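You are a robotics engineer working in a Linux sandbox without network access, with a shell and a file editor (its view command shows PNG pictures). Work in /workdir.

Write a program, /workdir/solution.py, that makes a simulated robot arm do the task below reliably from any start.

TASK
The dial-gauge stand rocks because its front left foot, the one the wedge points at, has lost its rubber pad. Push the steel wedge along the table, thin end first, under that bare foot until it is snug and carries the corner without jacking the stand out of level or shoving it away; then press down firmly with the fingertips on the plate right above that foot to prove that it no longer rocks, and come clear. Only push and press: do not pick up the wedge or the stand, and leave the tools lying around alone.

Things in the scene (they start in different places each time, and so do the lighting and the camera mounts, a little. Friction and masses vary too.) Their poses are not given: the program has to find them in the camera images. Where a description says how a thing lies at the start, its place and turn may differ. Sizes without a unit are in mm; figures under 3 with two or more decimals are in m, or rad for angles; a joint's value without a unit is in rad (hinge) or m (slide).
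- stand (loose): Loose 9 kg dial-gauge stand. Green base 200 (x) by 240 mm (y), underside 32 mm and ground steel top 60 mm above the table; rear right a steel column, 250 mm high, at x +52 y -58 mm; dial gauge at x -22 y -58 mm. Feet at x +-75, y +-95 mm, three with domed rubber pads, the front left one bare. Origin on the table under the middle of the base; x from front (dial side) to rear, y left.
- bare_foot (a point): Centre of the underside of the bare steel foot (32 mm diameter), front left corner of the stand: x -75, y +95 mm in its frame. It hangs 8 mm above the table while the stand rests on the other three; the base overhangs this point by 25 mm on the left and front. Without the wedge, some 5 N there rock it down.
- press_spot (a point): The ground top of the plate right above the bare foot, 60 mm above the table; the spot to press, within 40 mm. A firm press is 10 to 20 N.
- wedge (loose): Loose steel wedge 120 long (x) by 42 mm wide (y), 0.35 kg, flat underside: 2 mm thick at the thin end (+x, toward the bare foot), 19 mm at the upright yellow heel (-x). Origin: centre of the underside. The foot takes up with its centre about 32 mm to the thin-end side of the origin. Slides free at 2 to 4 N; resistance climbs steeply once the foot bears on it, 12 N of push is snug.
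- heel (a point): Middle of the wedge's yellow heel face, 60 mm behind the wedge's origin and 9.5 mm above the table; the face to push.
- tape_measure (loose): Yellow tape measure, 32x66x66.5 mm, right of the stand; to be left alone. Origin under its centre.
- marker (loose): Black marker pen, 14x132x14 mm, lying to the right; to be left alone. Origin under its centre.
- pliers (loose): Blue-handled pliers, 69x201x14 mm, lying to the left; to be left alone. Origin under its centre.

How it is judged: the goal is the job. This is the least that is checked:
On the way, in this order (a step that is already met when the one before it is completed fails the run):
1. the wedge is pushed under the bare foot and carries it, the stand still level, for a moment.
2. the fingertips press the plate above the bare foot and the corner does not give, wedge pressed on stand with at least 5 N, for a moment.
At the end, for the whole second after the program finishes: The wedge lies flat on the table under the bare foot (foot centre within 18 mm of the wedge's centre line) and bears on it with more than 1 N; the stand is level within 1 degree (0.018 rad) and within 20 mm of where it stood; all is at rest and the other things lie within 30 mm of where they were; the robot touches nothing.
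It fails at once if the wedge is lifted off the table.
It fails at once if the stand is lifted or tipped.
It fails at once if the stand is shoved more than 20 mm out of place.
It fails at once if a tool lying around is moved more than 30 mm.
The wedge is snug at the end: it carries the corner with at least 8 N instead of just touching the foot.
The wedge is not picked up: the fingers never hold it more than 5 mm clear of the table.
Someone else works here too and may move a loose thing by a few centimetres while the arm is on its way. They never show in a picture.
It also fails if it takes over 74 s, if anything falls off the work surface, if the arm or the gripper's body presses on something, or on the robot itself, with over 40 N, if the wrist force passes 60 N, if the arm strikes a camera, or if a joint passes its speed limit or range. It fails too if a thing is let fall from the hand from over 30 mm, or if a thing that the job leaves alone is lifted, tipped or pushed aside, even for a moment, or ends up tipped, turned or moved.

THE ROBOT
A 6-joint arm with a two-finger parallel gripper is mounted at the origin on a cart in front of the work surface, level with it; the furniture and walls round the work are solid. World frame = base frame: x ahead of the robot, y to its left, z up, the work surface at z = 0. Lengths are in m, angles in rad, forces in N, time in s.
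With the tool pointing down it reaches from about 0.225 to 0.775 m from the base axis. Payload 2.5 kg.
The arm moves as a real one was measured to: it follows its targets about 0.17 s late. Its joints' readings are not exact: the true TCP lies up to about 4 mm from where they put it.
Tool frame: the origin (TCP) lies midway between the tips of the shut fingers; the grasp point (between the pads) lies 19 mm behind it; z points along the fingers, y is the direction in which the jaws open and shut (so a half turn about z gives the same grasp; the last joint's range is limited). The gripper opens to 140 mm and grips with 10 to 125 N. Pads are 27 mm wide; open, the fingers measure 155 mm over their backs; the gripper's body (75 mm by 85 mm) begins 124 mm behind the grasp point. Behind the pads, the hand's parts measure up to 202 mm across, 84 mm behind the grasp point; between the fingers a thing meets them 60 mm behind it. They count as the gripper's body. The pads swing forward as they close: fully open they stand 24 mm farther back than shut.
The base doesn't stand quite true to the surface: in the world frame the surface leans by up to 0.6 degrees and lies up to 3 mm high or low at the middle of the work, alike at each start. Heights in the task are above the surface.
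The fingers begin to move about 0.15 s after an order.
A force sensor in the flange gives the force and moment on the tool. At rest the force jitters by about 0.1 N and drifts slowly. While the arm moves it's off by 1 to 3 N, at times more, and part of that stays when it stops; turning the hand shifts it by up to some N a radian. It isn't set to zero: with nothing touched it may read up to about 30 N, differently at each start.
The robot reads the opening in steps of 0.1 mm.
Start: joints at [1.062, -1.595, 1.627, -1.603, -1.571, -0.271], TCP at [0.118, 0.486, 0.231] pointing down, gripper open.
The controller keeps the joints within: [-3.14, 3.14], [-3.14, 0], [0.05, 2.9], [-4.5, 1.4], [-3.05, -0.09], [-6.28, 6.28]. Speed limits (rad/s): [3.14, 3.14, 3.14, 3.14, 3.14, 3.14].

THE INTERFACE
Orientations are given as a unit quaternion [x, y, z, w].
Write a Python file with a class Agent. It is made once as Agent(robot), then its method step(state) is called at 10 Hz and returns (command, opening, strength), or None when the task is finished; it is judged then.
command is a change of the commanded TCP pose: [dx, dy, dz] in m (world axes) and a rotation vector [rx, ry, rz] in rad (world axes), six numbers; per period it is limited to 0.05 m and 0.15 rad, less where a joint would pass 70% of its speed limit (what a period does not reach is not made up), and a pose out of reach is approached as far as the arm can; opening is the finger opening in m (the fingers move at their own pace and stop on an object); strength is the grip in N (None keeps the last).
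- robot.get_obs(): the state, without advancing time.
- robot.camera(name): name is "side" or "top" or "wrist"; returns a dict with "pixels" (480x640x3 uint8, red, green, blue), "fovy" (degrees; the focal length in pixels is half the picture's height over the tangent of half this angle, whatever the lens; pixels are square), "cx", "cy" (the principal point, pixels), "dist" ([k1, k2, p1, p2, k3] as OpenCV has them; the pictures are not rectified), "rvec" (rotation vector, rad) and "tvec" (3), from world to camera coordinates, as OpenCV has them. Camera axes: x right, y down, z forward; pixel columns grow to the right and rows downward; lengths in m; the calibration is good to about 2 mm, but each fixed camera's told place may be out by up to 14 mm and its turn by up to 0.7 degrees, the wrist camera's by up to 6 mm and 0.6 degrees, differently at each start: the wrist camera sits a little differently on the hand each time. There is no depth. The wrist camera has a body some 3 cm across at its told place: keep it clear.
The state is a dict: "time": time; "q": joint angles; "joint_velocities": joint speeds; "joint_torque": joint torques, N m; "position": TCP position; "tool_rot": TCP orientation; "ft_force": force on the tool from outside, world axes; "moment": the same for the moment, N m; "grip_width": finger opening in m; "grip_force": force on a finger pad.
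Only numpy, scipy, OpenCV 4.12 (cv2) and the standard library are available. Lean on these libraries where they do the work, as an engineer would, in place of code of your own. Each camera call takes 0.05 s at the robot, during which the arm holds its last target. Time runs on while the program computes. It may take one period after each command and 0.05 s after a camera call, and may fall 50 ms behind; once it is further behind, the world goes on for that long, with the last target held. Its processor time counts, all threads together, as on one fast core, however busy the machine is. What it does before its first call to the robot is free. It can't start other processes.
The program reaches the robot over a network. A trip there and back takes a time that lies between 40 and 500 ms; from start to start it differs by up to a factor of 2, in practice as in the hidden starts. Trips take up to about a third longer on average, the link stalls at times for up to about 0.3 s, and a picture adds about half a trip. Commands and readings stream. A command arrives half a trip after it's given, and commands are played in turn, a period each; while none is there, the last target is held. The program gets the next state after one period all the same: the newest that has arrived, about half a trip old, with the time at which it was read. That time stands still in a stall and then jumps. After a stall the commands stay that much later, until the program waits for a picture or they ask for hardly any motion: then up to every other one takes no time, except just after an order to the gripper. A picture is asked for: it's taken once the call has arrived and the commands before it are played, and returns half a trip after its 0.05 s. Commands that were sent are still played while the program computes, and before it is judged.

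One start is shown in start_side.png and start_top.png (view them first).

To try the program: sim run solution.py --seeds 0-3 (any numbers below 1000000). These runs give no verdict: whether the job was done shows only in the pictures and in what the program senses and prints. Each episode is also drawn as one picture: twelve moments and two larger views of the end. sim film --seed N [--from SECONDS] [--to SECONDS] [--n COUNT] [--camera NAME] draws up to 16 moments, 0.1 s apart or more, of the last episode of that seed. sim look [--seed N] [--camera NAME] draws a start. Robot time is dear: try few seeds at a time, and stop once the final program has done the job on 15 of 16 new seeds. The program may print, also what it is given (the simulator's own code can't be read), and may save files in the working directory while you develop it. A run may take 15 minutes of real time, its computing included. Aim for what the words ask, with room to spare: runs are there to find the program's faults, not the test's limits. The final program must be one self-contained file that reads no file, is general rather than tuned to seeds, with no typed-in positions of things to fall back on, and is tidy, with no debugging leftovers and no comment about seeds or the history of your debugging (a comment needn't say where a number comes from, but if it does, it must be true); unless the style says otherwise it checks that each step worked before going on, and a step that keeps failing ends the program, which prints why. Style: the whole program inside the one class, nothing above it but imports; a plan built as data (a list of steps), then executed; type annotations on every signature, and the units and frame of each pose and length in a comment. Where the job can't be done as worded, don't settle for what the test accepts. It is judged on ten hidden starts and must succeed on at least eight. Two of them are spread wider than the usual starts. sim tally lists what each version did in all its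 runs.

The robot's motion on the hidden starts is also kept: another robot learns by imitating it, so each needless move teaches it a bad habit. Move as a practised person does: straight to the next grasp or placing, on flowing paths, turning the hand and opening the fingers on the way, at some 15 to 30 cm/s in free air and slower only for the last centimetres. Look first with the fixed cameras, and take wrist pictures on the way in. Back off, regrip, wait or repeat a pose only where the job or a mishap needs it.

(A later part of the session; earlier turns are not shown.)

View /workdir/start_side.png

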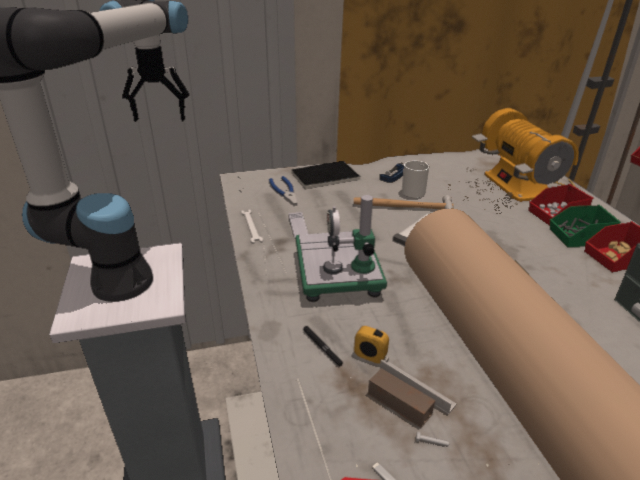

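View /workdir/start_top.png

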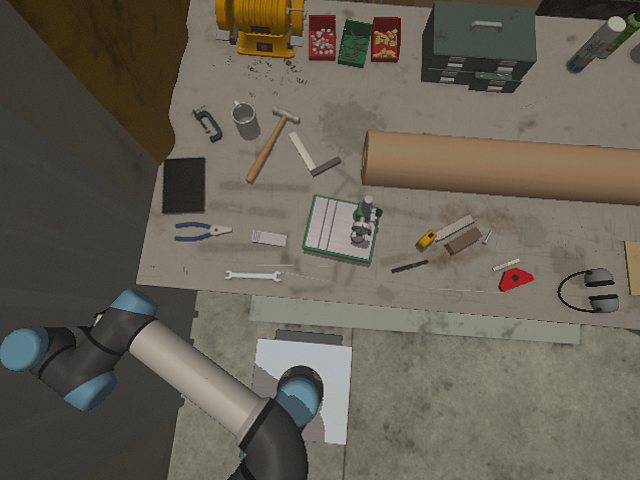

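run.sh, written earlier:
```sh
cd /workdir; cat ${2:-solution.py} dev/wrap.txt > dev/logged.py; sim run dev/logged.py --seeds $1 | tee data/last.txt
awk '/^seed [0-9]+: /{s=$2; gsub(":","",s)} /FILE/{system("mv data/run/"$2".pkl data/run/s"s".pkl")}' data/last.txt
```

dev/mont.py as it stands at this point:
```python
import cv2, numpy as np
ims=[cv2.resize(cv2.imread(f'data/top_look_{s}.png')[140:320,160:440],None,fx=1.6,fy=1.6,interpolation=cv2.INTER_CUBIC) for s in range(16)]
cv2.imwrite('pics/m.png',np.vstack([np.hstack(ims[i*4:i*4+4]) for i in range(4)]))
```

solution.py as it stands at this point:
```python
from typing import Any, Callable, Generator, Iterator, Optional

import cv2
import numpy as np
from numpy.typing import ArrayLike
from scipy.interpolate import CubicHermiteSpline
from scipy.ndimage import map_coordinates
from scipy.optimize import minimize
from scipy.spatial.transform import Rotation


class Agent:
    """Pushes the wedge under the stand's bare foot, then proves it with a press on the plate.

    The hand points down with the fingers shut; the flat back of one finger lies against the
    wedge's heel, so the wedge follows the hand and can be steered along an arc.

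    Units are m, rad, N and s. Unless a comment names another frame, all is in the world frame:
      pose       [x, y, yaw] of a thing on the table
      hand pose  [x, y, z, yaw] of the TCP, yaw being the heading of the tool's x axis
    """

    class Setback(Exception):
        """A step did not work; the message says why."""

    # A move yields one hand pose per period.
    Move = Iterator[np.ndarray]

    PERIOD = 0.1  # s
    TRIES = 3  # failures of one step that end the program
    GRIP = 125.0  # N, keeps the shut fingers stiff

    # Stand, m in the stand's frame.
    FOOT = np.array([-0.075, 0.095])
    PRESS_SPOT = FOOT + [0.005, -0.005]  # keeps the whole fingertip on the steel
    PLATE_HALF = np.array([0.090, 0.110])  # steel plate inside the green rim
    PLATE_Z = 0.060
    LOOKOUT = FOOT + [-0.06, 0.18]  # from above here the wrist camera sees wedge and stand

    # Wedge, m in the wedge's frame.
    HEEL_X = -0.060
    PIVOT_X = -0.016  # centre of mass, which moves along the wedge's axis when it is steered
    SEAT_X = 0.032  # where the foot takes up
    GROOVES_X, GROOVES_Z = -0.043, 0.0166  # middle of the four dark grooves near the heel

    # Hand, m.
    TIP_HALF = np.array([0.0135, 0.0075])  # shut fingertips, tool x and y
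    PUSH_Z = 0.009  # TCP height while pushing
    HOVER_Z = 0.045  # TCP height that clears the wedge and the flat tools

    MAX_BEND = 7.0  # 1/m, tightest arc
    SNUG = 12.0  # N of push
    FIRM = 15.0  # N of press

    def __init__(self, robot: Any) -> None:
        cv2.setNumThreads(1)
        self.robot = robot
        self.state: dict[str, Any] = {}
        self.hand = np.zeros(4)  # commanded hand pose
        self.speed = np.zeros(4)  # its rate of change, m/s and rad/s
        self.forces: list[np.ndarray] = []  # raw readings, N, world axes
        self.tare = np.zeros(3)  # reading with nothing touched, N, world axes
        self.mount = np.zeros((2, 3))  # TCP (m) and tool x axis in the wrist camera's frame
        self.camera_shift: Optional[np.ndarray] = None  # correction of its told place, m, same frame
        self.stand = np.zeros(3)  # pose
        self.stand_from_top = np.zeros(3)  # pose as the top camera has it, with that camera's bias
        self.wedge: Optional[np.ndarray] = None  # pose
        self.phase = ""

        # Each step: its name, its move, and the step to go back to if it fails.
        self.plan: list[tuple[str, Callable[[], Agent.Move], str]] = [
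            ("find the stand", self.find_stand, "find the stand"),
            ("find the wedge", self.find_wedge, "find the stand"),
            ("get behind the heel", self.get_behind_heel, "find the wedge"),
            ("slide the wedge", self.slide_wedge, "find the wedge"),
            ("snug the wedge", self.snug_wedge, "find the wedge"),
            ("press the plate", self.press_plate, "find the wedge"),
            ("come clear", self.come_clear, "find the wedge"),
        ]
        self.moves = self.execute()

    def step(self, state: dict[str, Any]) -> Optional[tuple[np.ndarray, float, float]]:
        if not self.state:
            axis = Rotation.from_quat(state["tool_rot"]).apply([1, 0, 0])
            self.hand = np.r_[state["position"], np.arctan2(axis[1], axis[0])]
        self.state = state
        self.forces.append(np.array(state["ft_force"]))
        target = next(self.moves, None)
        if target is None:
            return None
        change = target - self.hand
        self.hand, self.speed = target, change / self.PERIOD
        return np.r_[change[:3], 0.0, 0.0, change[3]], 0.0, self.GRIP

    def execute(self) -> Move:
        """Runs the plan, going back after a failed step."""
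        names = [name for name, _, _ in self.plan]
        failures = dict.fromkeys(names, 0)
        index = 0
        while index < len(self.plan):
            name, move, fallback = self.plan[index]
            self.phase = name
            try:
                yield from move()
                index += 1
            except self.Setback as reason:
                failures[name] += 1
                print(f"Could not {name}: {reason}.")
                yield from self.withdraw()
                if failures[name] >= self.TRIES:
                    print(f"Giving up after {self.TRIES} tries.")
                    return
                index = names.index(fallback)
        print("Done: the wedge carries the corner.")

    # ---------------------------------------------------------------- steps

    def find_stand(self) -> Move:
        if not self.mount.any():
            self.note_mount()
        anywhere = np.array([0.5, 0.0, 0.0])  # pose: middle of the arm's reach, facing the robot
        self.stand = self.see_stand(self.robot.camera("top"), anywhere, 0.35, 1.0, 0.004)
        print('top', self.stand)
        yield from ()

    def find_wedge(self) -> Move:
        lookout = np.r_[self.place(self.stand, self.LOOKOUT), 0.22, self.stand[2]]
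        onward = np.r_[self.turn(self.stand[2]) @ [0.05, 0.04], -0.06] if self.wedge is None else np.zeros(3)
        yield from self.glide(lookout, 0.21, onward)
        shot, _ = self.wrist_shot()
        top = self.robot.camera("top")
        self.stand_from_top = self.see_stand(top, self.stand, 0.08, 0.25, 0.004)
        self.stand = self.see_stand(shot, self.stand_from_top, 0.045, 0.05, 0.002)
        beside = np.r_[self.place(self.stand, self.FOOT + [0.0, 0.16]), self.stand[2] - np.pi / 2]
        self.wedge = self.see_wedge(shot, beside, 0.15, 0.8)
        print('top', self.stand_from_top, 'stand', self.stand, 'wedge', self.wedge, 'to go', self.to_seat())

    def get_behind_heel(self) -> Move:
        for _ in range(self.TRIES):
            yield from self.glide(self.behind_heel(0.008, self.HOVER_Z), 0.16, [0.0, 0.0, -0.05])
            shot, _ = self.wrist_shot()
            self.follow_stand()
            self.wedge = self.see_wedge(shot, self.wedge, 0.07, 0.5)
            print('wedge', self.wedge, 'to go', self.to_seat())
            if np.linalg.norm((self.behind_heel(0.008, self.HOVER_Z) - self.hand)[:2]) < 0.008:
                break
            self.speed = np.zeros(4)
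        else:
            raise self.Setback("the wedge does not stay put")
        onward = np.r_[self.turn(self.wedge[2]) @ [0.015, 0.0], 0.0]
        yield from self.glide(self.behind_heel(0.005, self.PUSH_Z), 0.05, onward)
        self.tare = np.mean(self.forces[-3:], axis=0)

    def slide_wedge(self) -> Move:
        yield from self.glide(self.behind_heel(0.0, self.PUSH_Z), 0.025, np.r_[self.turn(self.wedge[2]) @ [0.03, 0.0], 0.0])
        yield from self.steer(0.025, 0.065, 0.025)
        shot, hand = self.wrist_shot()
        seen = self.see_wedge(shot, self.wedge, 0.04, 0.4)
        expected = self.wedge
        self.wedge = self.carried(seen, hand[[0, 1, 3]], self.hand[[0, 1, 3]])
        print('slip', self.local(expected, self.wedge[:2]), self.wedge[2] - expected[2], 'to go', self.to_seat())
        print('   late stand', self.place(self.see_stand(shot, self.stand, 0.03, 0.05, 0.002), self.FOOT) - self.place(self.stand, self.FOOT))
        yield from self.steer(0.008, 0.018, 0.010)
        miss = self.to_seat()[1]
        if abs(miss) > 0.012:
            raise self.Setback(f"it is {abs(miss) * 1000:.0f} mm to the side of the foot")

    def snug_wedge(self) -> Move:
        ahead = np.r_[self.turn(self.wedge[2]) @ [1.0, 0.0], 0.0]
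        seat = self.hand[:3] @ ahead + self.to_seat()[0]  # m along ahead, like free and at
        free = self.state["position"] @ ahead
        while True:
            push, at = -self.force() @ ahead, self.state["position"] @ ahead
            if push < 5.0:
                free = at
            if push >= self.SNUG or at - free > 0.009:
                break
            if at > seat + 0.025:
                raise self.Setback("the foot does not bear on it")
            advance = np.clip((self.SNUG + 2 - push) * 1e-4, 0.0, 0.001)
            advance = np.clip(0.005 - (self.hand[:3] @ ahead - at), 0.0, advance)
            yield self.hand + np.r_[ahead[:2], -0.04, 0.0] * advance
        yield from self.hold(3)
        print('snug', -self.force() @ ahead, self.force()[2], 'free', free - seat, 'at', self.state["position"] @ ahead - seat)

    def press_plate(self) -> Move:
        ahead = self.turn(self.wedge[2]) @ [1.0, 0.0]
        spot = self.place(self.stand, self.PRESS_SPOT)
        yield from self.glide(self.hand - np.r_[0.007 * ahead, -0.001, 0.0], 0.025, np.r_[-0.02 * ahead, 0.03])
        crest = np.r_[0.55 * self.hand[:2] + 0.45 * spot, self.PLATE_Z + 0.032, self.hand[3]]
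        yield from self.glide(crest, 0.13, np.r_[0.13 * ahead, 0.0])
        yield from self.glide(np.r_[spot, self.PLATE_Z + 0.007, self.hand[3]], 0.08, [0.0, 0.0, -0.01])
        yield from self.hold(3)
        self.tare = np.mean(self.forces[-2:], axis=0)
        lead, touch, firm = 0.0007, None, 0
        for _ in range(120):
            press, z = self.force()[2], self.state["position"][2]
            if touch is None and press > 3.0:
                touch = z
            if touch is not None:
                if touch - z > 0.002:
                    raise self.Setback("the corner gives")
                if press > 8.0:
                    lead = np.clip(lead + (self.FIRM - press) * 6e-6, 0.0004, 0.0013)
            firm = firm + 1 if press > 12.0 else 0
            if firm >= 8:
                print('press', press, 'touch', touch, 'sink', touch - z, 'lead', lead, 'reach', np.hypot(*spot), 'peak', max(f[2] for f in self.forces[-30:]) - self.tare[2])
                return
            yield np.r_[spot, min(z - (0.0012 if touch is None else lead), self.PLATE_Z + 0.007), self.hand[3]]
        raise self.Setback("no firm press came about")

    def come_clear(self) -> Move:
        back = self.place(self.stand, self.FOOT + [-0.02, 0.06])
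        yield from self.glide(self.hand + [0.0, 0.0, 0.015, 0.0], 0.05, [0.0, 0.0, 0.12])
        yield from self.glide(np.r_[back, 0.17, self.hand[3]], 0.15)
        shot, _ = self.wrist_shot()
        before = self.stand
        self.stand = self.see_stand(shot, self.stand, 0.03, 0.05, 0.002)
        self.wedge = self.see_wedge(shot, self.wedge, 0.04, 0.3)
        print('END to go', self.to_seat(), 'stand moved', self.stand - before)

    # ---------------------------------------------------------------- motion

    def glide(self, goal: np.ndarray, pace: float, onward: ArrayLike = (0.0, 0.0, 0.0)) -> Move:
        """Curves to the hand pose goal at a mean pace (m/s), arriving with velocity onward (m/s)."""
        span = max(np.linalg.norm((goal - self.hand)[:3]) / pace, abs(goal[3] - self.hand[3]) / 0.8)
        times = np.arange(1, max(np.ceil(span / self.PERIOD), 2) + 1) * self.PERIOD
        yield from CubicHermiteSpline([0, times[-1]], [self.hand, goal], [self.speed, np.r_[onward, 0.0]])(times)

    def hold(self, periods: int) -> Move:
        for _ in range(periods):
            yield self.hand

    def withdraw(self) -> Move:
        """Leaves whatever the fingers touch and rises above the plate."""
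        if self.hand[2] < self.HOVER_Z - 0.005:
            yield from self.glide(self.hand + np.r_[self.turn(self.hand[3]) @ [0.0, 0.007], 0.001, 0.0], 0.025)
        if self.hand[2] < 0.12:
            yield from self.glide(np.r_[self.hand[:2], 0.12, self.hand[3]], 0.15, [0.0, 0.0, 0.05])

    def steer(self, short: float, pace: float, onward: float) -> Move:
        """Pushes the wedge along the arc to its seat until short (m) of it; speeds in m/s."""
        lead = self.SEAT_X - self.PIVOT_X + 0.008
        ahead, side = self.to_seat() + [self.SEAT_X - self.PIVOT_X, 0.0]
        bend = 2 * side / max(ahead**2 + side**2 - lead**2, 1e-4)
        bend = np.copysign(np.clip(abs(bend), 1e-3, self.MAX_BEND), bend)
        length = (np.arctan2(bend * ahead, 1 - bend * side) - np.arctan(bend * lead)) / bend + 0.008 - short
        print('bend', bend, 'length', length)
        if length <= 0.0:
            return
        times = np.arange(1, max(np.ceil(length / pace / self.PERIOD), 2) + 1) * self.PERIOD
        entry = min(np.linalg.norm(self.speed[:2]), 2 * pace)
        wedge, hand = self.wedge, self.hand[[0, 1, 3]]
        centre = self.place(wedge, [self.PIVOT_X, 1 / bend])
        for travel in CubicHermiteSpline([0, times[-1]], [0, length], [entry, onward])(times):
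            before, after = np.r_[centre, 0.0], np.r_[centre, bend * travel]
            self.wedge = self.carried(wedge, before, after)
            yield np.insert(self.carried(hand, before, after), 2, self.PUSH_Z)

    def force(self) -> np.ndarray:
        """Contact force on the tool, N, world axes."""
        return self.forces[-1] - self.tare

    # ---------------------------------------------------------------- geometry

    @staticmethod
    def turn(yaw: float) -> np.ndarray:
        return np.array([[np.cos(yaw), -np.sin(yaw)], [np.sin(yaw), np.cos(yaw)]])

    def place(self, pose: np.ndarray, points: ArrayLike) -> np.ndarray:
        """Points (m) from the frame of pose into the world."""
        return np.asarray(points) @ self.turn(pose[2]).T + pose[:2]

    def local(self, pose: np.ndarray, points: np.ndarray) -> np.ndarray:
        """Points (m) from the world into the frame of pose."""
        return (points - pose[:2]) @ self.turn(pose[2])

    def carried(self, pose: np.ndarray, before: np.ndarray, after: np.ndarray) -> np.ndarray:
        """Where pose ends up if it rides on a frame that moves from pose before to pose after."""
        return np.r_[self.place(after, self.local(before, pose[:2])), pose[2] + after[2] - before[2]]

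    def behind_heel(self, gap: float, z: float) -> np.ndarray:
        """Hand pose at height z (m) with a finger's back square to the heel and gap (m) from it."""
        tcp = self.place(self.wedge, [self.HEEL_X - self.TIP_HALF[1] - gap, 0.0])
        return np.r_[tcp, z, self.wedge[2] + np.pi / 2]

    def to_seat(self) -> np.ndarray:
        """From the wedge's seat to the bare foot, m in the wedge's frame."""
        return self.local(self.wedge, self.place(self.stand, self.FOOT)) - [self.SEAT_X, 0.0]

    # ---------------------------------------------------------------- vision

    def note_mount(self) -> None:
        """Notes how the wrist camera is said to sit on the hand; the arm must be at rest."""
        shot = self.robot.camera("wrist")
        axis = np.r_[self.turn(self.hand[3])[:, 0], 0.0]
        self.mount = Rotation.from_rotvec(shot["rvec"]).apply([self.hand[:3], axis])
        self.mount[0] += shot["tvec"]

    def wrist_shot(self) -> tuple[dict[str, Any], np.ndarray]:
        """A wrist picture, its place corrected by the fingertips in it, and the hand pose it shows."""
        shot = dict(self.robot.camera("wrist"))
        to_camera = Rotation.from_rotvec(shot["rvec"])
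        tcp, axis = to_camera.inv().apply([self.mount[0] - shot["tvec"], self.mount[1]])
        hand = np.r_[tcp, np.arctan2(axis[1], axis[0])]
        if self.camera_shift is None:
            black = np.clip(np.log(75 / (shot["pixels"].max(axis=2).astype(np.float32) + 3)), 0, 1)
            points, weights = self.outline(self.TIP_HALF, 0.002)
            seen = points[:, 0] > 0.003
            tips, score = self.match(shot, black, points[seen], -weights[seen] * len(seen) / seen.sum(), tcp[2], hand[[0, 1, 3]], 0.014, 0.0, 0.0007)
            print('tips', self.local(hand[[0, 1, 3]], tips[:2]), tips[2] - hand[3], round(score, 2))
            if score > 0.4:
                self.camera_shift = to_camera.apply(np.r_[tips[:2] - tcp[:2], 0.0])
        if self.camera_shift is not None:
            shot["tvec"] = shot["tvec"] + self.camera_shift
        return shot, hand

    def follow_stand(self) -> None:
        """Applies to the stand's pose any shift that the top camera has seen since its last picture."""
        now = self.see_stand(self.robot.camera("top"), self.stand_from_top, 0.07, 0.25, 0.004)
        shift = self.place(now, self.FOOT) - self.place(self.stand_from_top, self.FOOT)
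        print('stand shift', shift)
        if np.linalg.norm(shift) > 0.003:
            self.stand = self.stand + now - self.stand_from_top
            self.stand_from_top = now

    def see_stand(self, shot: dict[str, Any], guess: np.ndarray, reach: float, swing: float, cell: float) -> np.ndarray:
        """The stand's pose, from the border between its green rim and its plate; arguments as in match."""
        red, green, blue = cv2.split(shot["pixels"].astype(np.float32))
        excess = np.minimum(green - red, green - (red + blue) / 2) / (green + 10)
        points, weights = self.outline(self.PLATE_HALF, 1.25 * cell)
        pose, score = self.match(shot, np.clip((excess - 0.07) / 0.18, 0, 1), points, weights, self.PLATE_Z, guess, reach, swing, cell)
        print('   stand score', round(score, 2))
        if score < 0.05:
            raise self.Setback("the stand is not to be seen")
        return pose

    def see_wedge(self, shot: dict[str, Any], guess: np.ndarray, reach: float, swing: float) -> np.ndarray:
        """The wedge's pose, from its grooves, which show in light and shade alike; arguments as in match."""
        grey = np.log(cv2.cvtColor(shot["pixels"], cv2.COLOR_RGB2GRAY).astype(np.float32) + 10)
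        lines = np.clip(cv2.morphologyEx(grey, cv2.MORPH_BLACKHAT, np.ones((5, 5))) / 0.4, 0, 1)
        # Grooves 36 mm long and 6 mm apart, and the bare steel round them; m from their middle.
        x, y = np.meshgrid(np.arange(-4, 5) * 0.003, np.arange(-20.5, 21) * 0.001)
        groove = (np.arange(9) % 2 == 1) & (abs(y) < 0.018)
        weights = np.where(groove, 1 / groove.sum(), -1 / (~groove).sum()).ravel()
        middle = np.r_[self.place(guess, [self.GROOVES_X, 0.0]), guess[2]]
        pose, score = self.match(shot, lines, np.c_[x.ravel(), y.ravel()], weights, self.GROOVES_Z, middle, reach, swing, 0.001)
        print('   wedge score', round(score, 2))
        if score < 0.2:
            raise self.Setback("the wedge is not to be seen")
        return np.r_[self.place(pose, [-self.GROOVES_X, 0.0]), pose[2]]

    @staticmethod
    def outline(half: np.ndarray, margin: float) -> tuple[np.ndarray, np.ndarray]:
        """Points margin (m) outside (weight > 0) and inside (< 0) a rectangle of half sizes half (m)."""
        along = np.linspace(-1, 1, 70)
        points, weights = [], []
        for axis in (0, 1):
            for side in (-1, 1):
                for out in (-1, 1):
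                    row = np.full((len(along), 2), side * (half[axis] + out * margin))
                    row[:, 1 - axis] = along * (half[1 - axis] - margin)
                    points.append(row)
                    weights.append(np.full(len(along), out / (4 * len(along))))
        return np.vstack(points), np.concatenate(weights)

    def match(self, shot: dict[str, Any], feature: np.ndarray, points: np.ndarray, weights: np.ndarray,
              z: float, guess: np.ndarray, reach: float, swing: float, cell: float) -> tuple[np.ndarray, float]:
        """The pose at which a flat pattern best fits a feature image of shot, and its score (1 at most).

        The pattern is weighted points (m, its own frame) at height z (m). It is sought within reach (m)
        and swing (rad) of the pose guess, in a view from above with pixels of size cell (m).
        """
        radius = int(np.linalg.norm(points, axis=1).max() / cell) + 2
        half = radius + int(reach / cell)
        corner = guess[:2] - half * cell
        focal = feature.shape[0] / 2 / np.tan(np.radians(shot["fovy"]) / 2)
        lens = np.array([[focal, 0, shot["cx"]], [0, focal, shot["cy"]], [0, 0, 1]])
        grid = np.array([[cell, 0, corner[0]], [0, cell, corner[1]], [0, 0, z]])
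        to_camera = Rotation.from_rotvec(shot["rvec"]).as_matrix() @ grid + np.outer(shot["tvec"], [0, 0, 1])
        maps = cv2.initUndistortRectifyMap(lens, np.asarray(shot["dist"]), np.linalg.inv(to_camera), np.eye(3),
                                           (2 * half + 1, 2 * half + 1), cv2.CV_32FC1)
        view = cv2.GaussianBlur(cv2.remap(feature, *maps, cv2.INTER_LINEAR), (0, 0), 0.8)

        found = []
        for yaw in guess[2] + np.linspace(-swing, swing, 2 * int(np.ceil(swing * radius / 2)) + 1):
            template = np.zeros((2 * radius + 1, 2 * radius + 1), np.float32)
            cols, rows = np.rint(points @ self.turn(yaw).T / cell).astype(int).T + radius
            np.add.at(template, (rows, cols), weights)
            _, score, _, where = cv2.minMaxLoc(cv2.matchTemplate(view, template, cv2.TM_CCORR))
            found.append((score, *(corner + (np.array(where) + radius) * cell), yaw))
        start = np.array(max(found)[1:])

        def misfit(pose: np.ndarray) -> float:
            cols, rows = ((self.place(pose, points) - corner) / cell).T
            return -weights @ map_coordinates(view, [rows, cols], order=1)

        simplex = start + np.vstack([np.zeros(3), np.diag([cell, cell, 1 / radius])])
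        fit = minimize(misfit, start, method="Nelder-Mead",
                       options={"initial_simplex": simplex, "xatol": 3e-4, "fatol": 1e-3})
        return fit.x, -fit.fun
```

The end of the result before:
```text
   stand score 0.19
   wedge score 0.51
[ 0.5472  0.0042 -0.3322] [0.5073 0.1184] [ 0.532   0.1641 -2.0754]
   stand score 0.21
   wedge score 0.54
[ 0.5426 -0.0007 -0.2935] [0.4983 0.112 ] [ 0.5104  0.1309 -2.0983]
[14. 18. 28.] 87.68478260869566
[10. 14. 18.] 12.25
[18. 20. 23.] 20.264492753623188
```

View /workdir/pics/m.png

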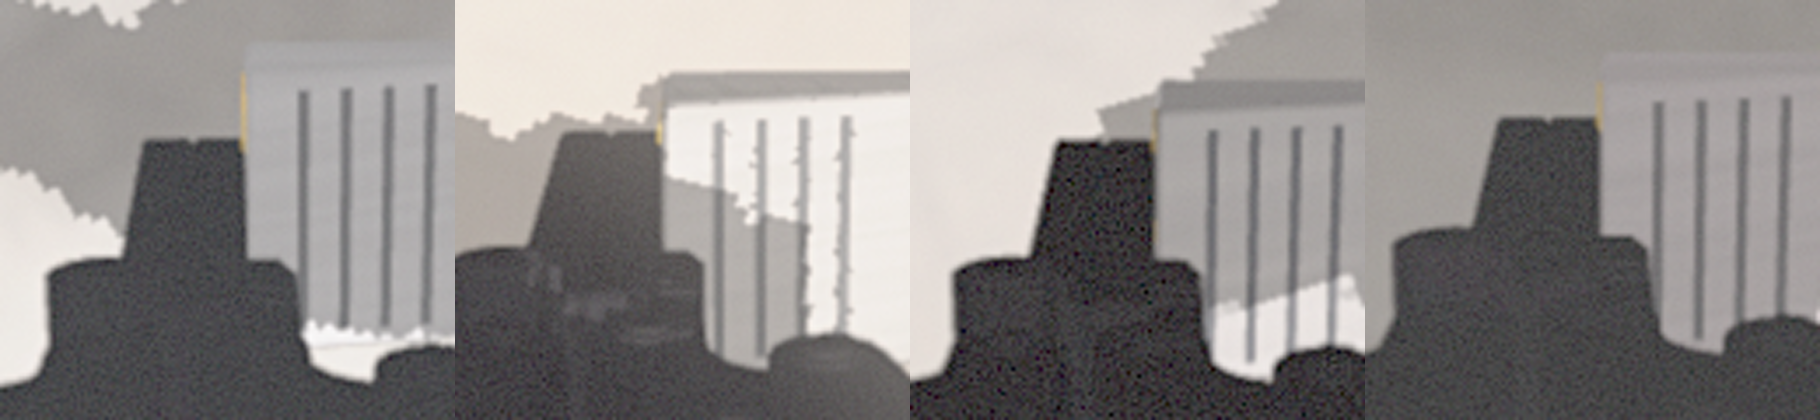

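```bash
cd /workdir; cp solution.py dev/bend.py; cat >> dev/bend.py <<'E'
_A=Agent
class Agent(_A):
    def __init__(s,r):
        _A.__init__(s,r); s.plan=s.plan[:3]+[("bend",s.bend,"bend")]
    def bend(s):
        yield from s.glide(s.behind_heel(0.0, s.PUSH_Z), 0.025)
        for bend,L,px in ((7,.03,-.016),(-10,.03,-.016),(14,.025,-.016),(-20,.02,-.016),(20,.02,0.0)):
            wedge,hand=s.wedge,s.hand[[0,1,3]]
            centre=s.place(wedge,[px,1/bend])
            for t in np.linspace(0,L,11)[1:]:
                b,a=np.r_[centre,0],np.r_[centre,bend*t]
                s.wedge=s.carried(wedge,b,a); yield np.insert(s.carried(hand,b,a),2,s.PUSH_Z)
            shot,h=s.wrist_shot(); e=s.wedge
            s.wedge=s.carried(s.see_wedge(shot,s.wedge,.04,.6),h[[0,1,3]],s.hand[[0,1,3]])
            print('BEND',bend,px,'turn',bend*L,'slip',s.local(e,s.wedge[:2]),s.wedge[2]-e[2],'tcp in wedge',s.local(s.wedge,s.hand[:2]),s.hand[3]-np.pi/2-s.wedge[2])
            if s.to_seat()[0]<.05: break
        yield from s.withdraw()
E
bash dev/run.sh 13 dev/bend.py | grep -v score
```

```text
seed 13: ran (12.71 s)
  peaks (forces smoothed over 0.04 s; joint_speed as a share of its limit): {'wrist_N': 1.1, 'joint_speed': 0.18}
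  printed:
    top [ 0.6105  0.0053 -0.1872]
    tips [-0.0015 -0.0026] -0.07646785889369331 0.68
    top [ 0.6104  0.0054 -0.1885] stand [ 0.5958 -0.0004 -0.1918] wedge [ 0.5493  0.2854 -1.9553] to go [0.1366 0.0585]
    stand shift [-0.0001 -0.    ]
    wedge [ 0.5476  0.2857 -1.9554] to go [0.1363 0.0603]
    BEND 7 -0.016 turn 0.21 slip [ 0.0013 -0.0005] -0.02418640561755314 tcp in wedge [-0.0688 -0.0012] 0.02418640561755314
    BEND -10 -0.016 turn -0.3 slip [0.0001 0.0042] 0.07169475695193483 tcp in wedge [-0.0692 -0.0004] -0.04750835133438169
    BEND 14 -0.016 turn 0.35000000000000003 slip [-0.0002 -0.0065] -0.11301092128047086 tcp in wedge [-0.0692 -0.0018] 0.06550256994608894
    BEND -20 -0.016 turn -0.4 slip [-0.0005  0.0077] 0.13439654296444692 tcp in wedge [-0.0694 -0.0001] -0.06889397301835753
    Done: the wedge carries the corner.
    FILE 128234659
seed 13 drawn, picture: /workdir/pics/film_71_13.png
1 run
```

```bash
cd /workdir; mkdir -p data/look; for s in $(seq 100 179); do p=$(sim look --seed $s --camera top | awk '{print $2}'); mv $p data/look/$s.png; done
cat > dev/mont.py <<'E'
import cv2, numpy as np
ims=[]
for s in range(100,180):
    im=cv2.resize(cv2.imread(f'data/look/{s}.png')[165:295,165:345],None,fx=1.38,fy=1.38,interpolation=cv2.INTER_CUBIC)
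    im=cv2.convertScaleAbs(im,alpha=1.5,beta=-50); cv2.putText(im,str(s),(2,14),0,.5,(0,0,255),1); ims.append(im)
cv2.imwrite('pics/m.png',np.vstack([np.hstack(ims[i*8:i*8+8]) for i in range(10)]))
E
python3 dev/mont.py
```

View /workdir/pics/m.png

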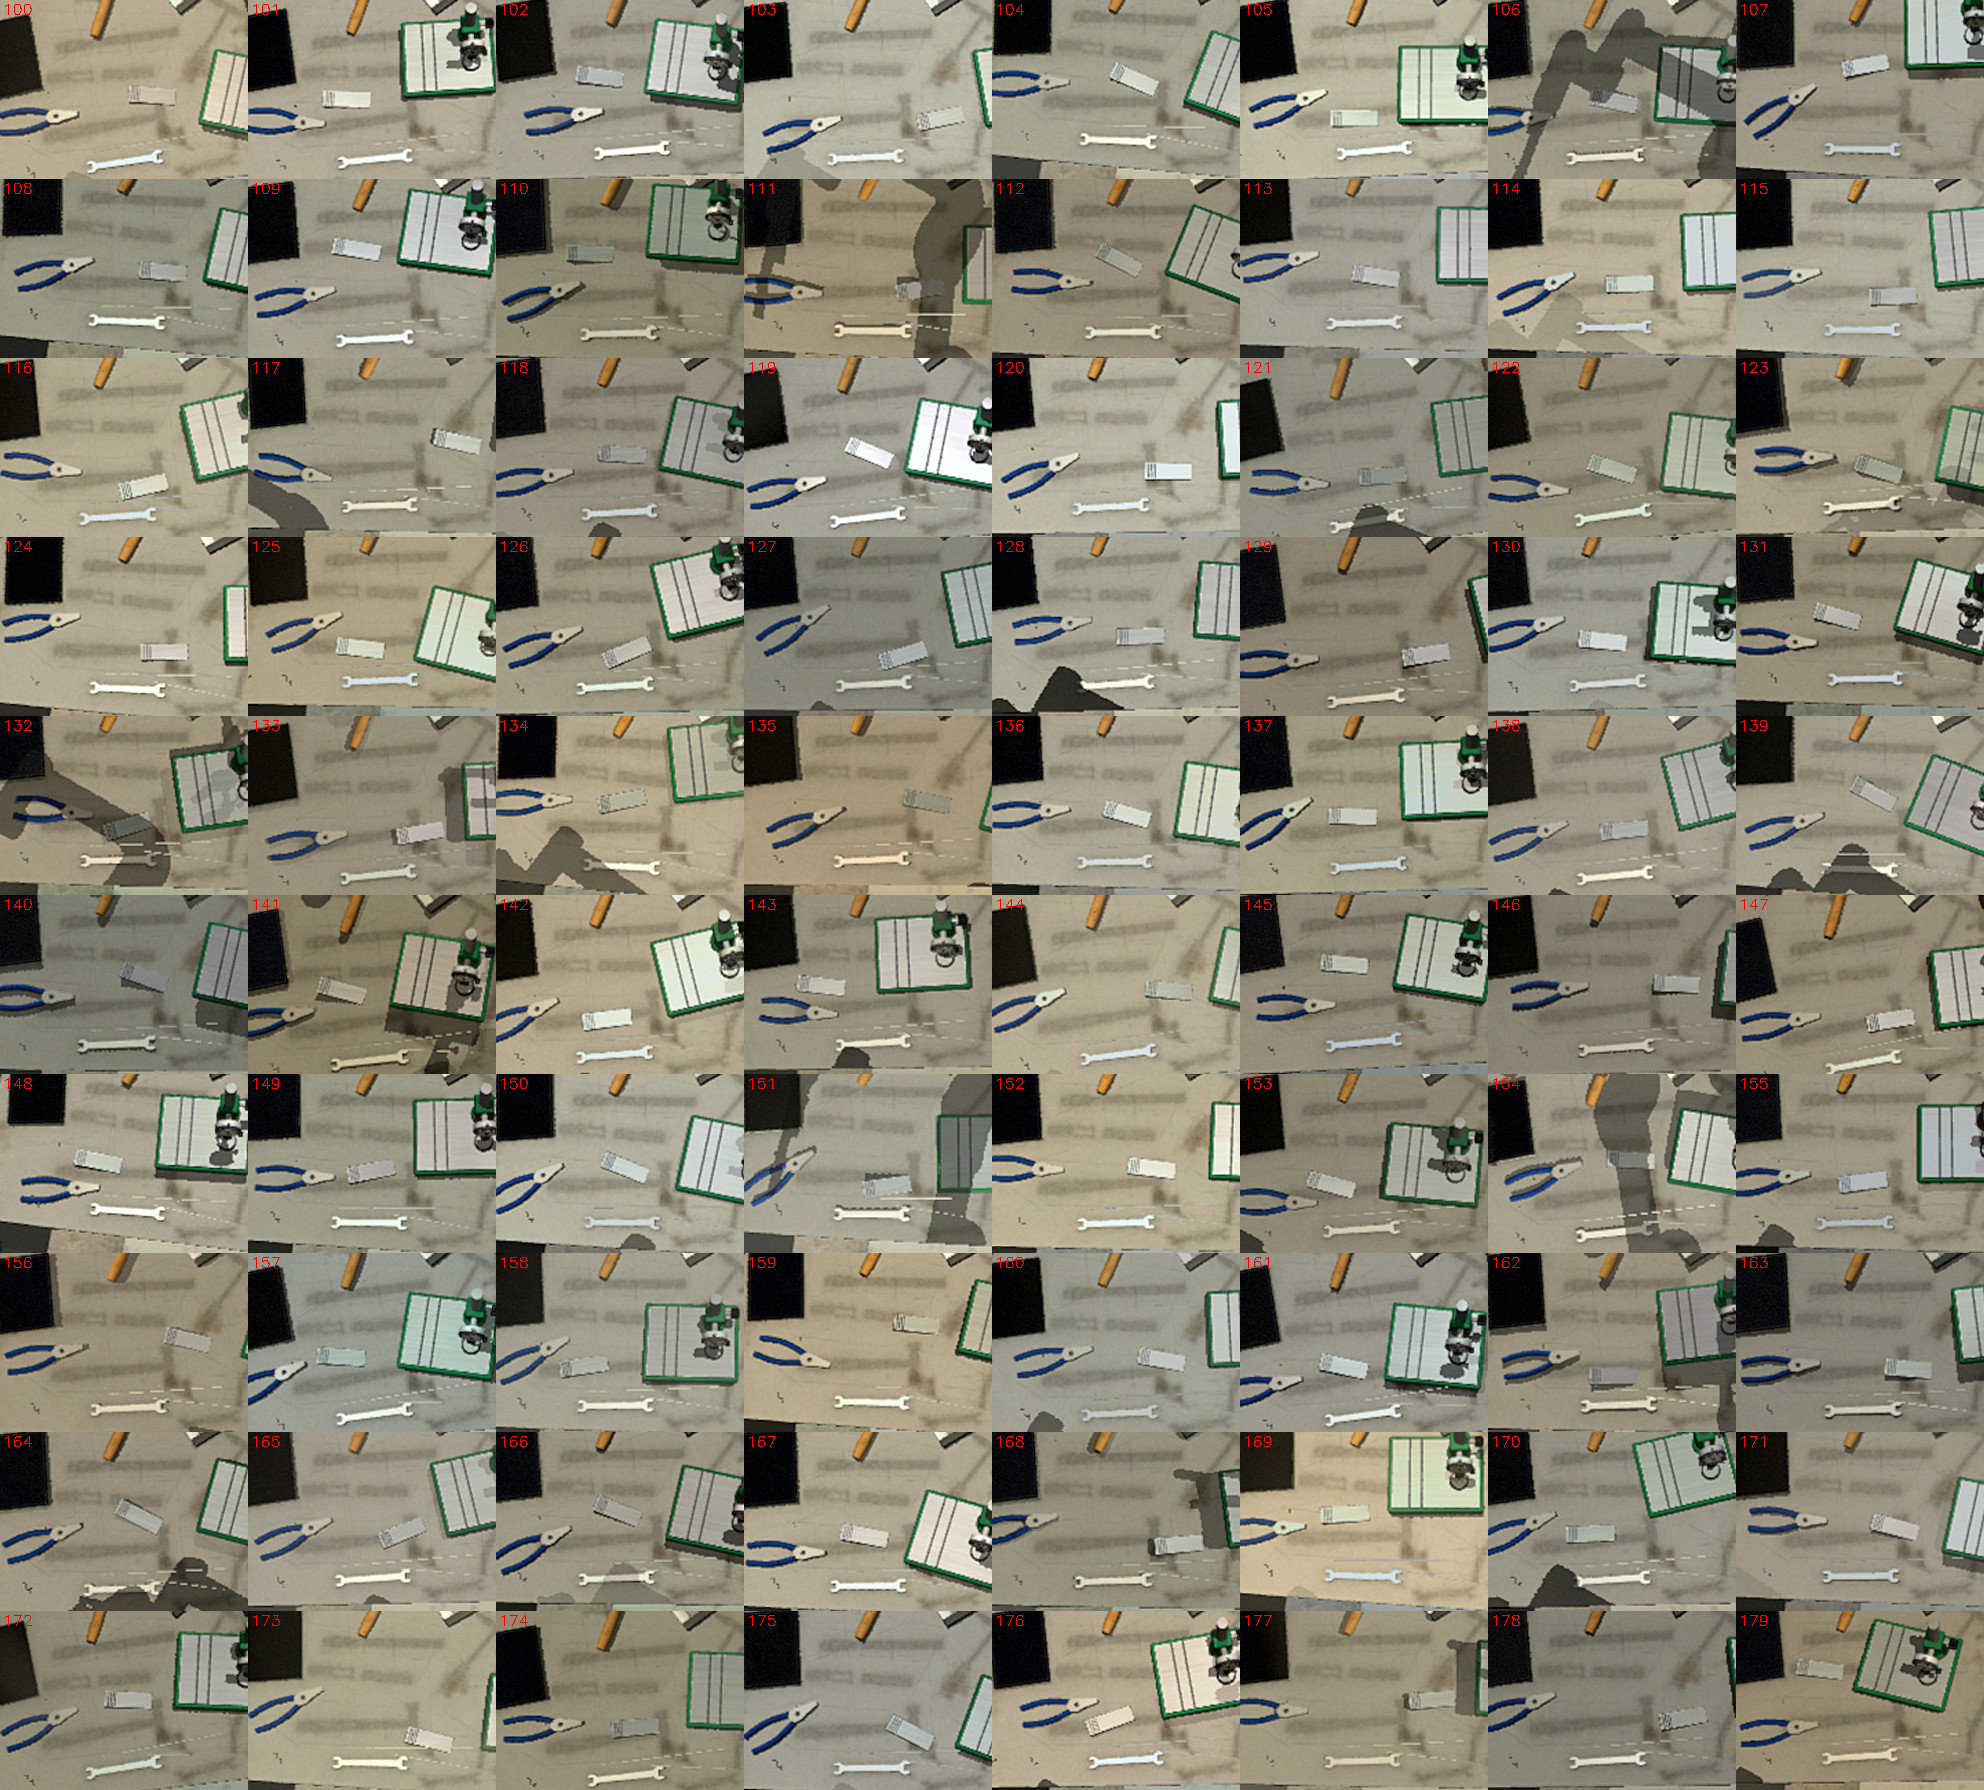

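```bash
cd /workdir; python3 - <<'E'
import re
s=open('solution.py').read()
a=s.index("    # ---------------------------------------------------------------- steps")
b=s.index("    # ---------------------------------------------------------------- geometry")
new='''    # ---------------------------------------------------------------- steps

    def find_stand(self) -> Move:
        """Finds the stand with the top camera."""
        if self.mount is None:
            self.note_mount()
        anywhere = np.array([0.5, 0.0, 0.0])  # pose: the middle of the arm's reach, facing the robot
        self.stand = self.see_stand(self.robot.camera("top"), anywhere, 0.35, 1.0, 0.004)
        yield from ()

    def find_wedge(self) -> Move:
        """Flies in beside the stand and takes one wrist picture of both wedge and stand."""
        lookout = np.r_[self.place(self.stand, self.LOOKOUT), self.LOOKOUT_Z, self.stand[2]]
        yield from self.glide(lookout, 0.21, np.r_[self.turn(self.stand[2]) @ [0.05, 0.03], -0.06])
        shot, _ = self.wrist_shot()
        self.stand_from_top = self.see_stand(self.robot.camera("top"), self.stand, 0.09, 0.3, 0.004)
        print('  DEV top moved', self.stand_from_top - self.stand)
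        self.stand = self.see_stand(shot, self.stand_from_top, 0.045, 0.04, 0.002)
        beside = np.r_[self.place(self.stand, self.FOOT + [0.0, 0.16]), self.stand[2] - np.pi / 2]
        self.wedge = self.see_wedge(shot, beside, 0.16, 0.9)
        print('  DEV stand', self.stand, 'wedge', self.wedge, 'to go', self.to_seat())

    def get_behind_heel(self) -> Move:
        """Comes down behind the heel, after a close look in case something has been moved."""
        for _ in range(self.TRIES):
            yield from self.glide(self.behind_heel(0.006, self.HOVER_Z), 0.16, [0.0, 0.0, -0.05])
            shot, _ = self.wrist_shot()
            self.follow_stand()
            self.wedge = self.see_wedge(shot, self.wedge, 0.07, 0.5)
            print('  DEV wedge', self.wedge, 'to go', self.to_seat())
            error = self.behind_heel(0.006, self.HOVER_Z) - self.hand
            if np.linalg.norm(error[:2]) < 0.008 and abs(error[3]) < 0.1:
                break
            self.speed = np.zeros(4)
        else:
            raise self.Setback("the wedge does not stay put")
        yield from self.glide(self.behind_heel(0.004, self.PUSH_Z), 0.05, 0.012 * self.ahead())
        self.tare = np.mean(self.forces[-3:], axis=0)
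        yield from self.glide(self.behind_heel(0.0, self.PUSH_Z), 0.02, 0.03 * self.ahead())

    def slide_wedge(self) -> Move:
        """Steers the wedge up to the foot, checking in the wrist camera that it follows."""
        for _ in range(8):
            yield from self.steer(0.024, 0.065, 0.025)
            shot, hand = self.wrist_shot()
            seen = self.see_wedge(shot, self.wedge, 0.04, 0.4)
            e = self.wedge
            self.wedge = self.carried(seen, self.flat(hand), self.flat(self.hand))
            print('  DEV slip', self.local(e, self.wedge[:2]), self.wedge[2] - e[2], 'to go', self.to_seat())
            if np.linalg.norm((self.behind_heel(0.0, self.PUSH_Z) - self.hand)[:2]) > 0.010:
                raise self.Setback("it has slipped off the finger")
            if self.to_seat()[0] < 0.032:
                break
        self.follow_stand()
        yield from self.steer(self.LAST_STRETCH, 0.018, 0.010)
        short, side = self.to_seat()
        if abs(side) > self.MAX_MISS or short > 0.02:
            raise self.Setback(f"it ends {short * 1000:.0f} mm short of the foot and {abs(side) * 1000:.0f} mm beside it")

    def snug_wedge(self) -> Move:
        """Drives the wedge in by feel, ever slower as the foot takes up."""
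        ahead = self.ahead()
        seat = self.hand[:3] @ ahead + self.to_seat()[0]  # m along ahead, as are bite and at
        bite = self.state["position"] @ ahead  # where the foot began to bear
        while True:
            push, at = -self.force() @ ahead, self.state["position"] @ ahead
            if push < 4.0:
                bite = at
            # With much friction the force comes before the lift, with little the stand slides first.
            if (push >= self.SNUG and at - bite > 0.005) or push > 1.5 * self.SNUG or at - bite > 0.009:
                break
            if at > seat + 0.025:
                raise self.Setback("the foot does not bear on it")
            advance = np.clip((self.SNUG + 2 - push) * 1e-4, 0.00025, 0.001)
            # Staying close to the last known position bounds the force however late the readings are.
            advance = np.clip(0.005 - (self.hand[:3] @ ahead - at), 0.0, advance)
            # The arm's flex would lift the heel; a slight dip cancels that.
            yield self.hand + np.r_[ahead[:2], -0.015, 0.0] * advance
        yield from self.hold(3)
        push = -self.force() @ ahead
        print('  DEV snug %.1f fz %.1f bite %.4f depth %.4f' % (push, self.force()[2], bite - seat, self.state["position"] @ ahead - bite))
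        if bite < seat - 0.015:
            raise self.Setback("it jams before it reaches the foot")
        if push < 0.7 * self.SNUG:
            raise self.Setback(f"it takes only {push:.0f} N")

    def press_plate(self) -> Move:
        """Arcs over onto the plate and presses there; the corner must not give."""
        ahead = self.ahead()
        spot = self.place(self.stand, self.PRESS_SPOT)
        above = np.r_[spot, self.PLATE_Z + 0.005, self.hand[3]]
        yield from self.leave_heel()
        crest = np.r_[0.55 * self.hand[:2] + 0.45 * spot, self.PLATE_Z + 0.032, self.hand[3]]
        yield from self.glide(crest, 0.13, 0.12 * ahead)
        yield from self.glide(above, 0.08, [0.0, 0.0, -0.01])
        while self.state["position"][2] > above[2] + 0.002:
            yield above
        self.tare = np.mean(self.forces[-2:], axis=0)

        # The arm is a spring of some 20 N/mm, so the target's depth below the measured TCP sets the force.
        depth, touch, firm = 0.00065, None, 0  # m, m above the table, periods
        for _ in range(120):
            press, z = self.force()[2], self.state["position"][2]
            if touch is None and press > 3.0:
                touch = z
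            if z < (self.PLATE_Z - 0.009 if touch is None else touch - 0.0015):
                raise self.Setback("the corner gives")
            if press > 7.0:
                depth = np.clip(depth + (self.FIRM - press) * 6e-6, 0.0004, 0.0013)
            firm = firm + 1 if press > 0.8 * self.FIRM else 0
            if firm >= 8:
                print('  DEV press %.1f touch %.4f sink %.5f lead %.5f reach %.2f peak %.1f' % (press, touch, touch - z, depth, np.hypot(*spot), max(f[2] for f in self.forces[-30:]) - self.tare[2]))
                return
            yield np.r_[spot, min(z - (0.0011 if touch is None else depth), above[2]), above[3]]
        raise self.Setback("no firm press came about")

    def come_clear(self) -> Move:
        """Lifts away and checks in a last picture that the wedge sits under the foot."""
        yield from self.glide(self.hand + [0.0, 0.0, 0.012, 0.0], 0.04, [0.0, 0.0, 0.1])
        yield from self.glide(np.r_[self.place(self.stand, self.FOOT + [-0.02, 0.06]), 0.17, self.hand[3]], 0.15)
        shot, _ = self.wrist_shot()
        self.stand = self.see_stand(shot, self.stand, 0.05, 0.1, 0.002)
        self.wedge = self.see_wedge(shot, self.wedge, 0.05, 0.3)
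        short, side = self.to_seat()
        print('  DEV END to go', self.to_seat())
        if abs(side) > 0.016 or short > 0.008:
            raise self.Setback("the wedge does not sit under the foot")

    # ---------------------------------------------------------------- motion

    def glide(self, goal: np.ndarray, pace: float, onward: ArrayLike = (0.0, 0.0, 0.0)) -> Move:
        """Curves to the hand pose goal at a mean pace (m/s), arriving with velocity onward (m/s)."""
        times = self.ticks(max(np.linalg.norm((goal - self.hand)[:3]) / pace,
                               abs(goal[3] - self.hand[3]) / self.TURN_RATE))
        yield from CubicHermiteSpline([0, times[-1]], [self.hand, goal], [self.speed, np.r_[onward, 0.0]])(times)

    def steer(self, short: float, pace: float, onward: float) -> Move:
        """Pushes the wedge along the arc that brings its seat to the foot, stopping short (m) of there.

        The mean pace and the final speed onward are in m/s. A sharp arc is cut off after MAX_TURN.
        """
        arm = self.SEAT_X - self.PIVOT_X  # m, as are aim, ahead and side: from the pivot, in the wedge's frame
        aim = arm + self.LAST_STRETCH
        ahead, side = self.to_seat() + [arm, 0.0]
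        bend = 2 * side / max(ahead**2 + side**2 - aim**2, 1e-4)
        bend = np.copysign(np.clip(abs(bend), 1e-3, self.MAX_BEND), bend)
        length = (np.arctan2(bend * ahead, 1 - bend * side) - np.arctan(bend * aim)) / bend + self.LAST_STRETCH - short
        if length * abs(bend) > self.MAX_TURN:
            length = min(length / 2, self.MAX_TURN / abs(bend))
        print('  DEV bend %.2f length %.3f' % (bend, length))
        if length < 0.002:
            return
        times = self.ticks(max(length / pace, length * abs(bend) / 0.4))
        entry = min(np.linalg.norm(self.speed[:2]), 2 * length / times[-1])
        ends = [entry, min(onward, 2 * length / times[-1])]
        wedge, hand = self.wedge, self.flat(self.hand)
        centre = self.place(wedge, [self.PIVOT_X, 1 / bend])
        for travel in CubicHermiteSpline([0, times[-1]], [0, length], ends)(times):
            before, after = np.r_[centre, 0.0], np.r_[centre, bend * travel]
            self.wedge = self.carried(wedge, before, after)
            yield np.insert(self.carried(hand, before, after), 2, self.PUSH_Z)

    def leave_heel(self) -> Move:
        """Takes the load off the heel before rising, so that the finger does not drag it up."""
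        ahead = self.ahead()
        yield from self.glide(self.hand + np.r_[-0.007 * ahead[:2], 0.002, 0.0], 0.025, [0, 0, 0.02] - 0.02 * ahead)

    def withdraw(self) -> Move:
        """Leaves whatever the fingers touch and rises well above the plate."""
        self.speed = np.zeros(4)
        if self.hand[2] < self.PUSH_Z + 0.001:
            yield from self.leave_heel()
        if self.hand[2] < 0.12:
            yield from self.glide(np.r_[self.hand[:2], 0.12, self.hand[3]], 0.15, [0.0, 0.0, 0.05])

    def hold(self, periods: int) -> Move:
        for _ in range(periods):
            yield self.hand

    def ticks(self, duration: float) -> np.ndarray:
        """The ends (s) of the periods that cover duration (s)."""
        return np.arange(1, max(np.ceil(duration / self.PERIOD), 2) + 1) * self.PERIOD

    def force(self) -> np.ndarray:
        """Contact force on the tool, N, world axes."""
        return self.forces[-1] - self.tare

'''
s=s[:a]+new+s[b:]
s=s.replace('''    def behind_heel(self''','''    @staticmethod
    def flat(hand: np.ndarray) -> np.ndarray:
        """A hand pose as a pose on the table."""
        return hand[[0, 1, 3]]

    def ahead(self) -> np.ndarray:
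        """Unit vector along the wedge, toward its thin end."""
        return np.array([np.cos(self.wedge[2]), np.sin(self.wedge[2]), 0.0])

    def behind_heel(self''')
s=s.replace('''    LOOKOUT = FOOT + [-0.06, 0.18]  # from above here the wrist camera sees wedge and stand
''','''    LOOKOUT, LOOKOUT_Z = FOOT + [-0.06, 0.18], 0.22  # TCP from which the wrist camera sees wedge and stand
''')
s=s.replace("PUSH_Z = 0.009","PUSH_Z = 0.008")
s=s.replace('''    MAX_BEND = 7.0  # 1/m, tightest arc
''','''    TURN_RATE = 0.8  # rad/s, mean, in free air
    MAX_BEND = 14.0  # 1/m, curvature of the tightest arc
    MAX_TURN = 0.45  # rad the wedge may be turned between two pictures
    LAST_STRETCH = 0.008  # m before the seat: from here on it is pushed straight and by feel
    MAX_MISS = 0.012  # m from the wedge's centre line to the foot
    BUMP = 35.0  # N, more than any contact the job needs
''')
s=s.replace("self.mount = np.zeros((2, 3))","self.mount: Optional[np.ndarray] = None")
s=s.replace("self.wedge: Optional[np.ndarray] = None","self.wedge = np.zeros(3)")
s=s.replace('''            self.hand = np.r_[state["position"], np.arctan2(axis[1], axis[0])]
''','''            self.hand = np.r_[state["position"], np.arctan2(axis[1], axis[0])]
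            self.tare = np.array(state["ft_force"])
''')
s=s.replace('''                yield from move()
''','''                for target in move():
                    yield target
                    if np.linalg.norm(self.force()) > self.BUMP:
                        raise self.Setback("the hand has bumped into something")
''')
a=s.index("            black = np.clip"); b=s.index("            if score > 0.4")
s=s[:a]+'''            value = shot["pixels"].max(axis=2).astype(np.float32) + 3
            finger = np.percentile(value[value.shape[0] * 2 // 3:], 40)  # the fingers fill most of the bottom third
            black = np.clip(np.log(5 * finger / value), 0, 1)
            points, weights = self.outline(self.TIP_HALF, 0.002)
            near = points[:, 0] > 0.003  # the rest is hidden by the fingers themselves
            tips, score = self.match(shot, black, points[near], -weights[near] / near.mean(), tcp[2],
                                     self.flat(hand), 0.014, 0.0, 0.0007)
            print('  DEV tips', self.local(hand[[0, 1, 3]], tips[:2]), round(score, 2))
'''+s[b:]
s=s.replace("if score > 0.4:","if score > 0.6:")
s=s.replace("print('stand shift'","print('  DEV stand shift'").replace("print('   stand score'","print('  DEV stand score'").replace("print('   wedge score'","print('  DEV wedge score'")
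open('solution.py','w').write(s)
E
python3 - <<'E'
s=open('/workdir/dev/wrap.txt').read()
s=s.replace("        out=_Base.step(s,st)\n","        if not s._log: s._side=s._r.r.camera('side')\n        out=_Base.step(s,st)\n")
s=s.replace("        if out is None:\n","""        if out is None:
            e=s._r.r.camera('side')
            try:
                a=s.see_stand(s._side,s.stand,.08,.2,.003); b=s.see_stand(e,a,.08,.2,.003); print('  DEV SIDE foot moved',s.place(b,s.FOOT)-s.place(a,s.FOOT),b[2]-a[2])
            except Exception as x: print(x)
""")
open('/workdir/dev/wrap.txt','w').write(s)
E
cat > dev/show.sh <<'E'
awk '/score/{sc=sc" "substr($2,1,1)$4; next} /FILE/{print "      scores",sc; sc=""; next} /printed|drawn/{next} {sub(/ *DEV /,"   "); sub(/peaks \(.*\):/,""); print}' ${1:-data/last.txt}
E
bash dev/run.sh 149,158,179,110,132,173 >/dev/null; bash dev/show.sh
```

```text
seed 149: ran (17.78 s)
   {'wrist_N': 16.96, 'joint_speed': 0.22}
   tips [-0.0036  0.0035] 0.98
   top moved [ 0.     0.    -0.001]
   stand [ 0.5851 -0.0145  0.0931] wedge [ 0.4871  0.2086 -1.2809] to go [ 0.102  -0.0249]
   stand shift [-0.  0.]
   wedge [ 0.487   0.2087 -1.2771] to go [ 0.102  -0.0253]
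   bend -2.53 length 0.081
   slip [0.0019 0.0015] 0.003428708468711239 to go [ 0.0221 -0.0042]
   stand shift [-0.0001 -0.    ]
   bend -4.73 length 0.014
   snug 12.7 fz 1.3 bite -0.0040 depth 0.0084
   press 14.9 touch 0.0588 sink 0.00016 lead 0.00071 reach 0.51 peak 15.2
   END to go [-0.0018  0.0042]
    Done: the wedge carries the corner.
   SIDE foot moved [ 0.0006 -0.0001] -0.0020166701562913947
      scores  s0.56 s0.56 s0.26 w0.49 s0.56 w0.58 w0.48 s0.48 s0.38 w0.57 s0.33 s0.32
seed 158: ran (19.47 s)
   {'wrist_N': 19.39, 'joint_speed': 0.21}
   tips [-0.0038 -0.003 ] 0.99
   top moved [-0.0002  0.     -0.0004]
   stand [0.5138 0.0154 0.0115] wedge [ 0.4514  0.2864 -1.3663] to go [ 0.1384 -0.0493]
   stand shift [-0.  0.]
   wedge [ 0.452   0.2886 -1.3663] to go [ 0.1404 -0.0504]
   bend -2.89 length 0.125
   slip [0.0007 0.0009] -0.004840938903502456 to go [ 0.0232 -0.0036]
   stand shift [-0.0004  0.    ]
   bend -3.72 length 0.015
   snug 13.4 fz -2.2 bite -0.0026 depth 0.0082
   press 17.6 touch 0.0584 sink 0.00021 lead 0.00062 reach 0.45 peak 17.8
   END to go [-0.0052  0.0034]
    Done: the wedge carries the corner.
   SIDE foot moved [ 0.0005 -0.0001] -0.001970228619459495
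      scores  s0.55 s0.55 s0.26 w0.52 s0.55 w0.55 w0.42 s0.43 s0.37 w0.6 s0.36 s0.36
seed 179: ran (18.72 s)
   {'wrist_N': 15.62, 'joint_speed': 0.21}
   tips [0.0007 0.0032] 0.98
   top moved [ 0.     -0.     -0.0014]
   stand [ 0.5855  0.0745 -0.2635] wedge [ 0.5853  0.31   -1.6863] to go [ 0.0969 -0.0327]
   stand shift [ 0. -0.]
   wedge [ 0.5862  0.3101 -1.6805] to go [ 0.0969 -0.0344]
   bend -3.62 length 0.078
   slip [0.0015 0.0015] 0.008372684094347438 to go [ 0.0224 -0.0057]
   stand shift [-0.0002  0.0009]
   bend -6.12 length 0.015
   snug 12.8 fz -5.2 bite -0.0018 depth 0.0080
   press 13.9 touch 0.0591 sink 0.00013 lead 0.00085 reach 0.57 peak 13.9
   END to go [-0.0031  0.003 ]
    Done: the wedge carries the corner.
   SIDE foot moved [-0.0001 -0.0002] 0.0012895219732277363
      scores  s0.59 s0.6 s0.29 w0.47 s0.6 w0.53 w0.44 s0.39 s0.38 w0.34 s0.33 s0.34
seed 110: ran (19.17 s)
   {'wrist_N': 15.07, 'joint_speed': 0.19}
   tips [-0.0048  0.0012] 0.99
   top moved [-0.     0.     0.002]
   stand [ 0.6382  0.0188 -0.0466] wedge [ 0.5611  0.2904 -1.5323] to go [ 0.1413 -0.0001]
   stand shift [ 0. -0.]
   wedge [ 0.5604  0.2897 -1.5304] to go [0.1407 0.0004]
   bend 0.02 length 0.117
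   slip [0.0015 0.0002] -0.0008137254353881573 to go [ 0.0225 -0.0001]
   stand shift [-0.0001  0.0007]
   bend -0.12 length 0.014
   snug 12.3 fz 0.6 bite -0.0038 depth 0.0075
   press 14.1 touch 0.0593 sink 0.00015 lead 0.00083 reach 0.58 peak 14.1
   END to go [-0.0006  0.0003]
    Done: the wedge carries the corner.
   SIDE foot moved [0.0009 0.0001] -0.0046104403968849
      scores  s0.52 s0.52 s0.24 w0.58 s0.51 w0.57 w0.48 s0.41 s0.41 w0.58 s0.36 s0.36
seed 132: ran (18.23 s)
   {'wrist_N': 19.48, 'joint_speed': 0.26}
   tips [-0.0013 -0.0013] 0.99
   top moved [0. 0. 0.]
   stand [ 0.539  -0.0552  0.176 ] wedge [ 0.4413  0.1837 -1.2203] to go [ 0.1193 -0.0475]
   stand shift [0. 0.]
   wedge [ 0.4411  0.1838 -1.2147] to go [ 0.1192 -0.0483]
   bend -3.56 length 0.104
   slip [0.0004 0.0002] -0.009193046348127343 to go [ 0.0235 -0.0033]
   stand shift [-0.0001 -0.0001]
   bend -3.35 length 0.016
   snug 12.4 fz 1.9 bite -0.0026 depth 0.0077
   press 17.8 touch 0.0583 sink 0.00014 lead 0.00059 reach 0.45 peak 18.0
   END to go [-0.0016  0.0016]
    Done: the wedge carries the corner.
   SIDE foot moved [ 0.0006 -0.    ] -0.0018464139745465458
      scores  s0.56 s0.56 s0.28 w0.33 s0.56 w0.56 w0.48 s0.48 s0.37 w0.56 s0.38 s0.39
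seed 173: ran (19.17 s)
   {'wrist_N': 20.09, 'joint_speed': 0.31}
   tips [-0.0036 -0.0013] 0.92
   top moved [-0.0001  0.0001 -0.0016]
   stand [ 0.4944 -0.2048 -0.0538] wedge [ 0.4236  0.0531 -1.7378] to go [0.1246 0.0274]
   stand shift [ 0. -0.]
   wedge [ 0.4238  0.0541 -1.7293] to go [0.1259 0.0261]
   bend 1.88 length 0.104
   slip [0.0014 0.0007] 0.008468351161873278 to go [0.0226 0.0007]
   stand shift [-0.  0.]
   bend 0.80 length 0.015
   snug 14.0 fz 8.8 bite -0.0027 depth 0.0064
   press 17.7 touch 0.0585 sink 0.00016 lead 0.00059 reach 0.44 peak 18.3
   END to go [-0.0028  0.0025]
    Done: the wedge carries the corner.
   SIDE foot moved [ 0.0002 -0.0002] -0.0004219250833530225
      scores  s0.46 s0.47 s0.26 w0.5 s0.47 w0.57 w0.44 s0.48 s0.39 w0.57 s0.41 s0.4
6 run
```

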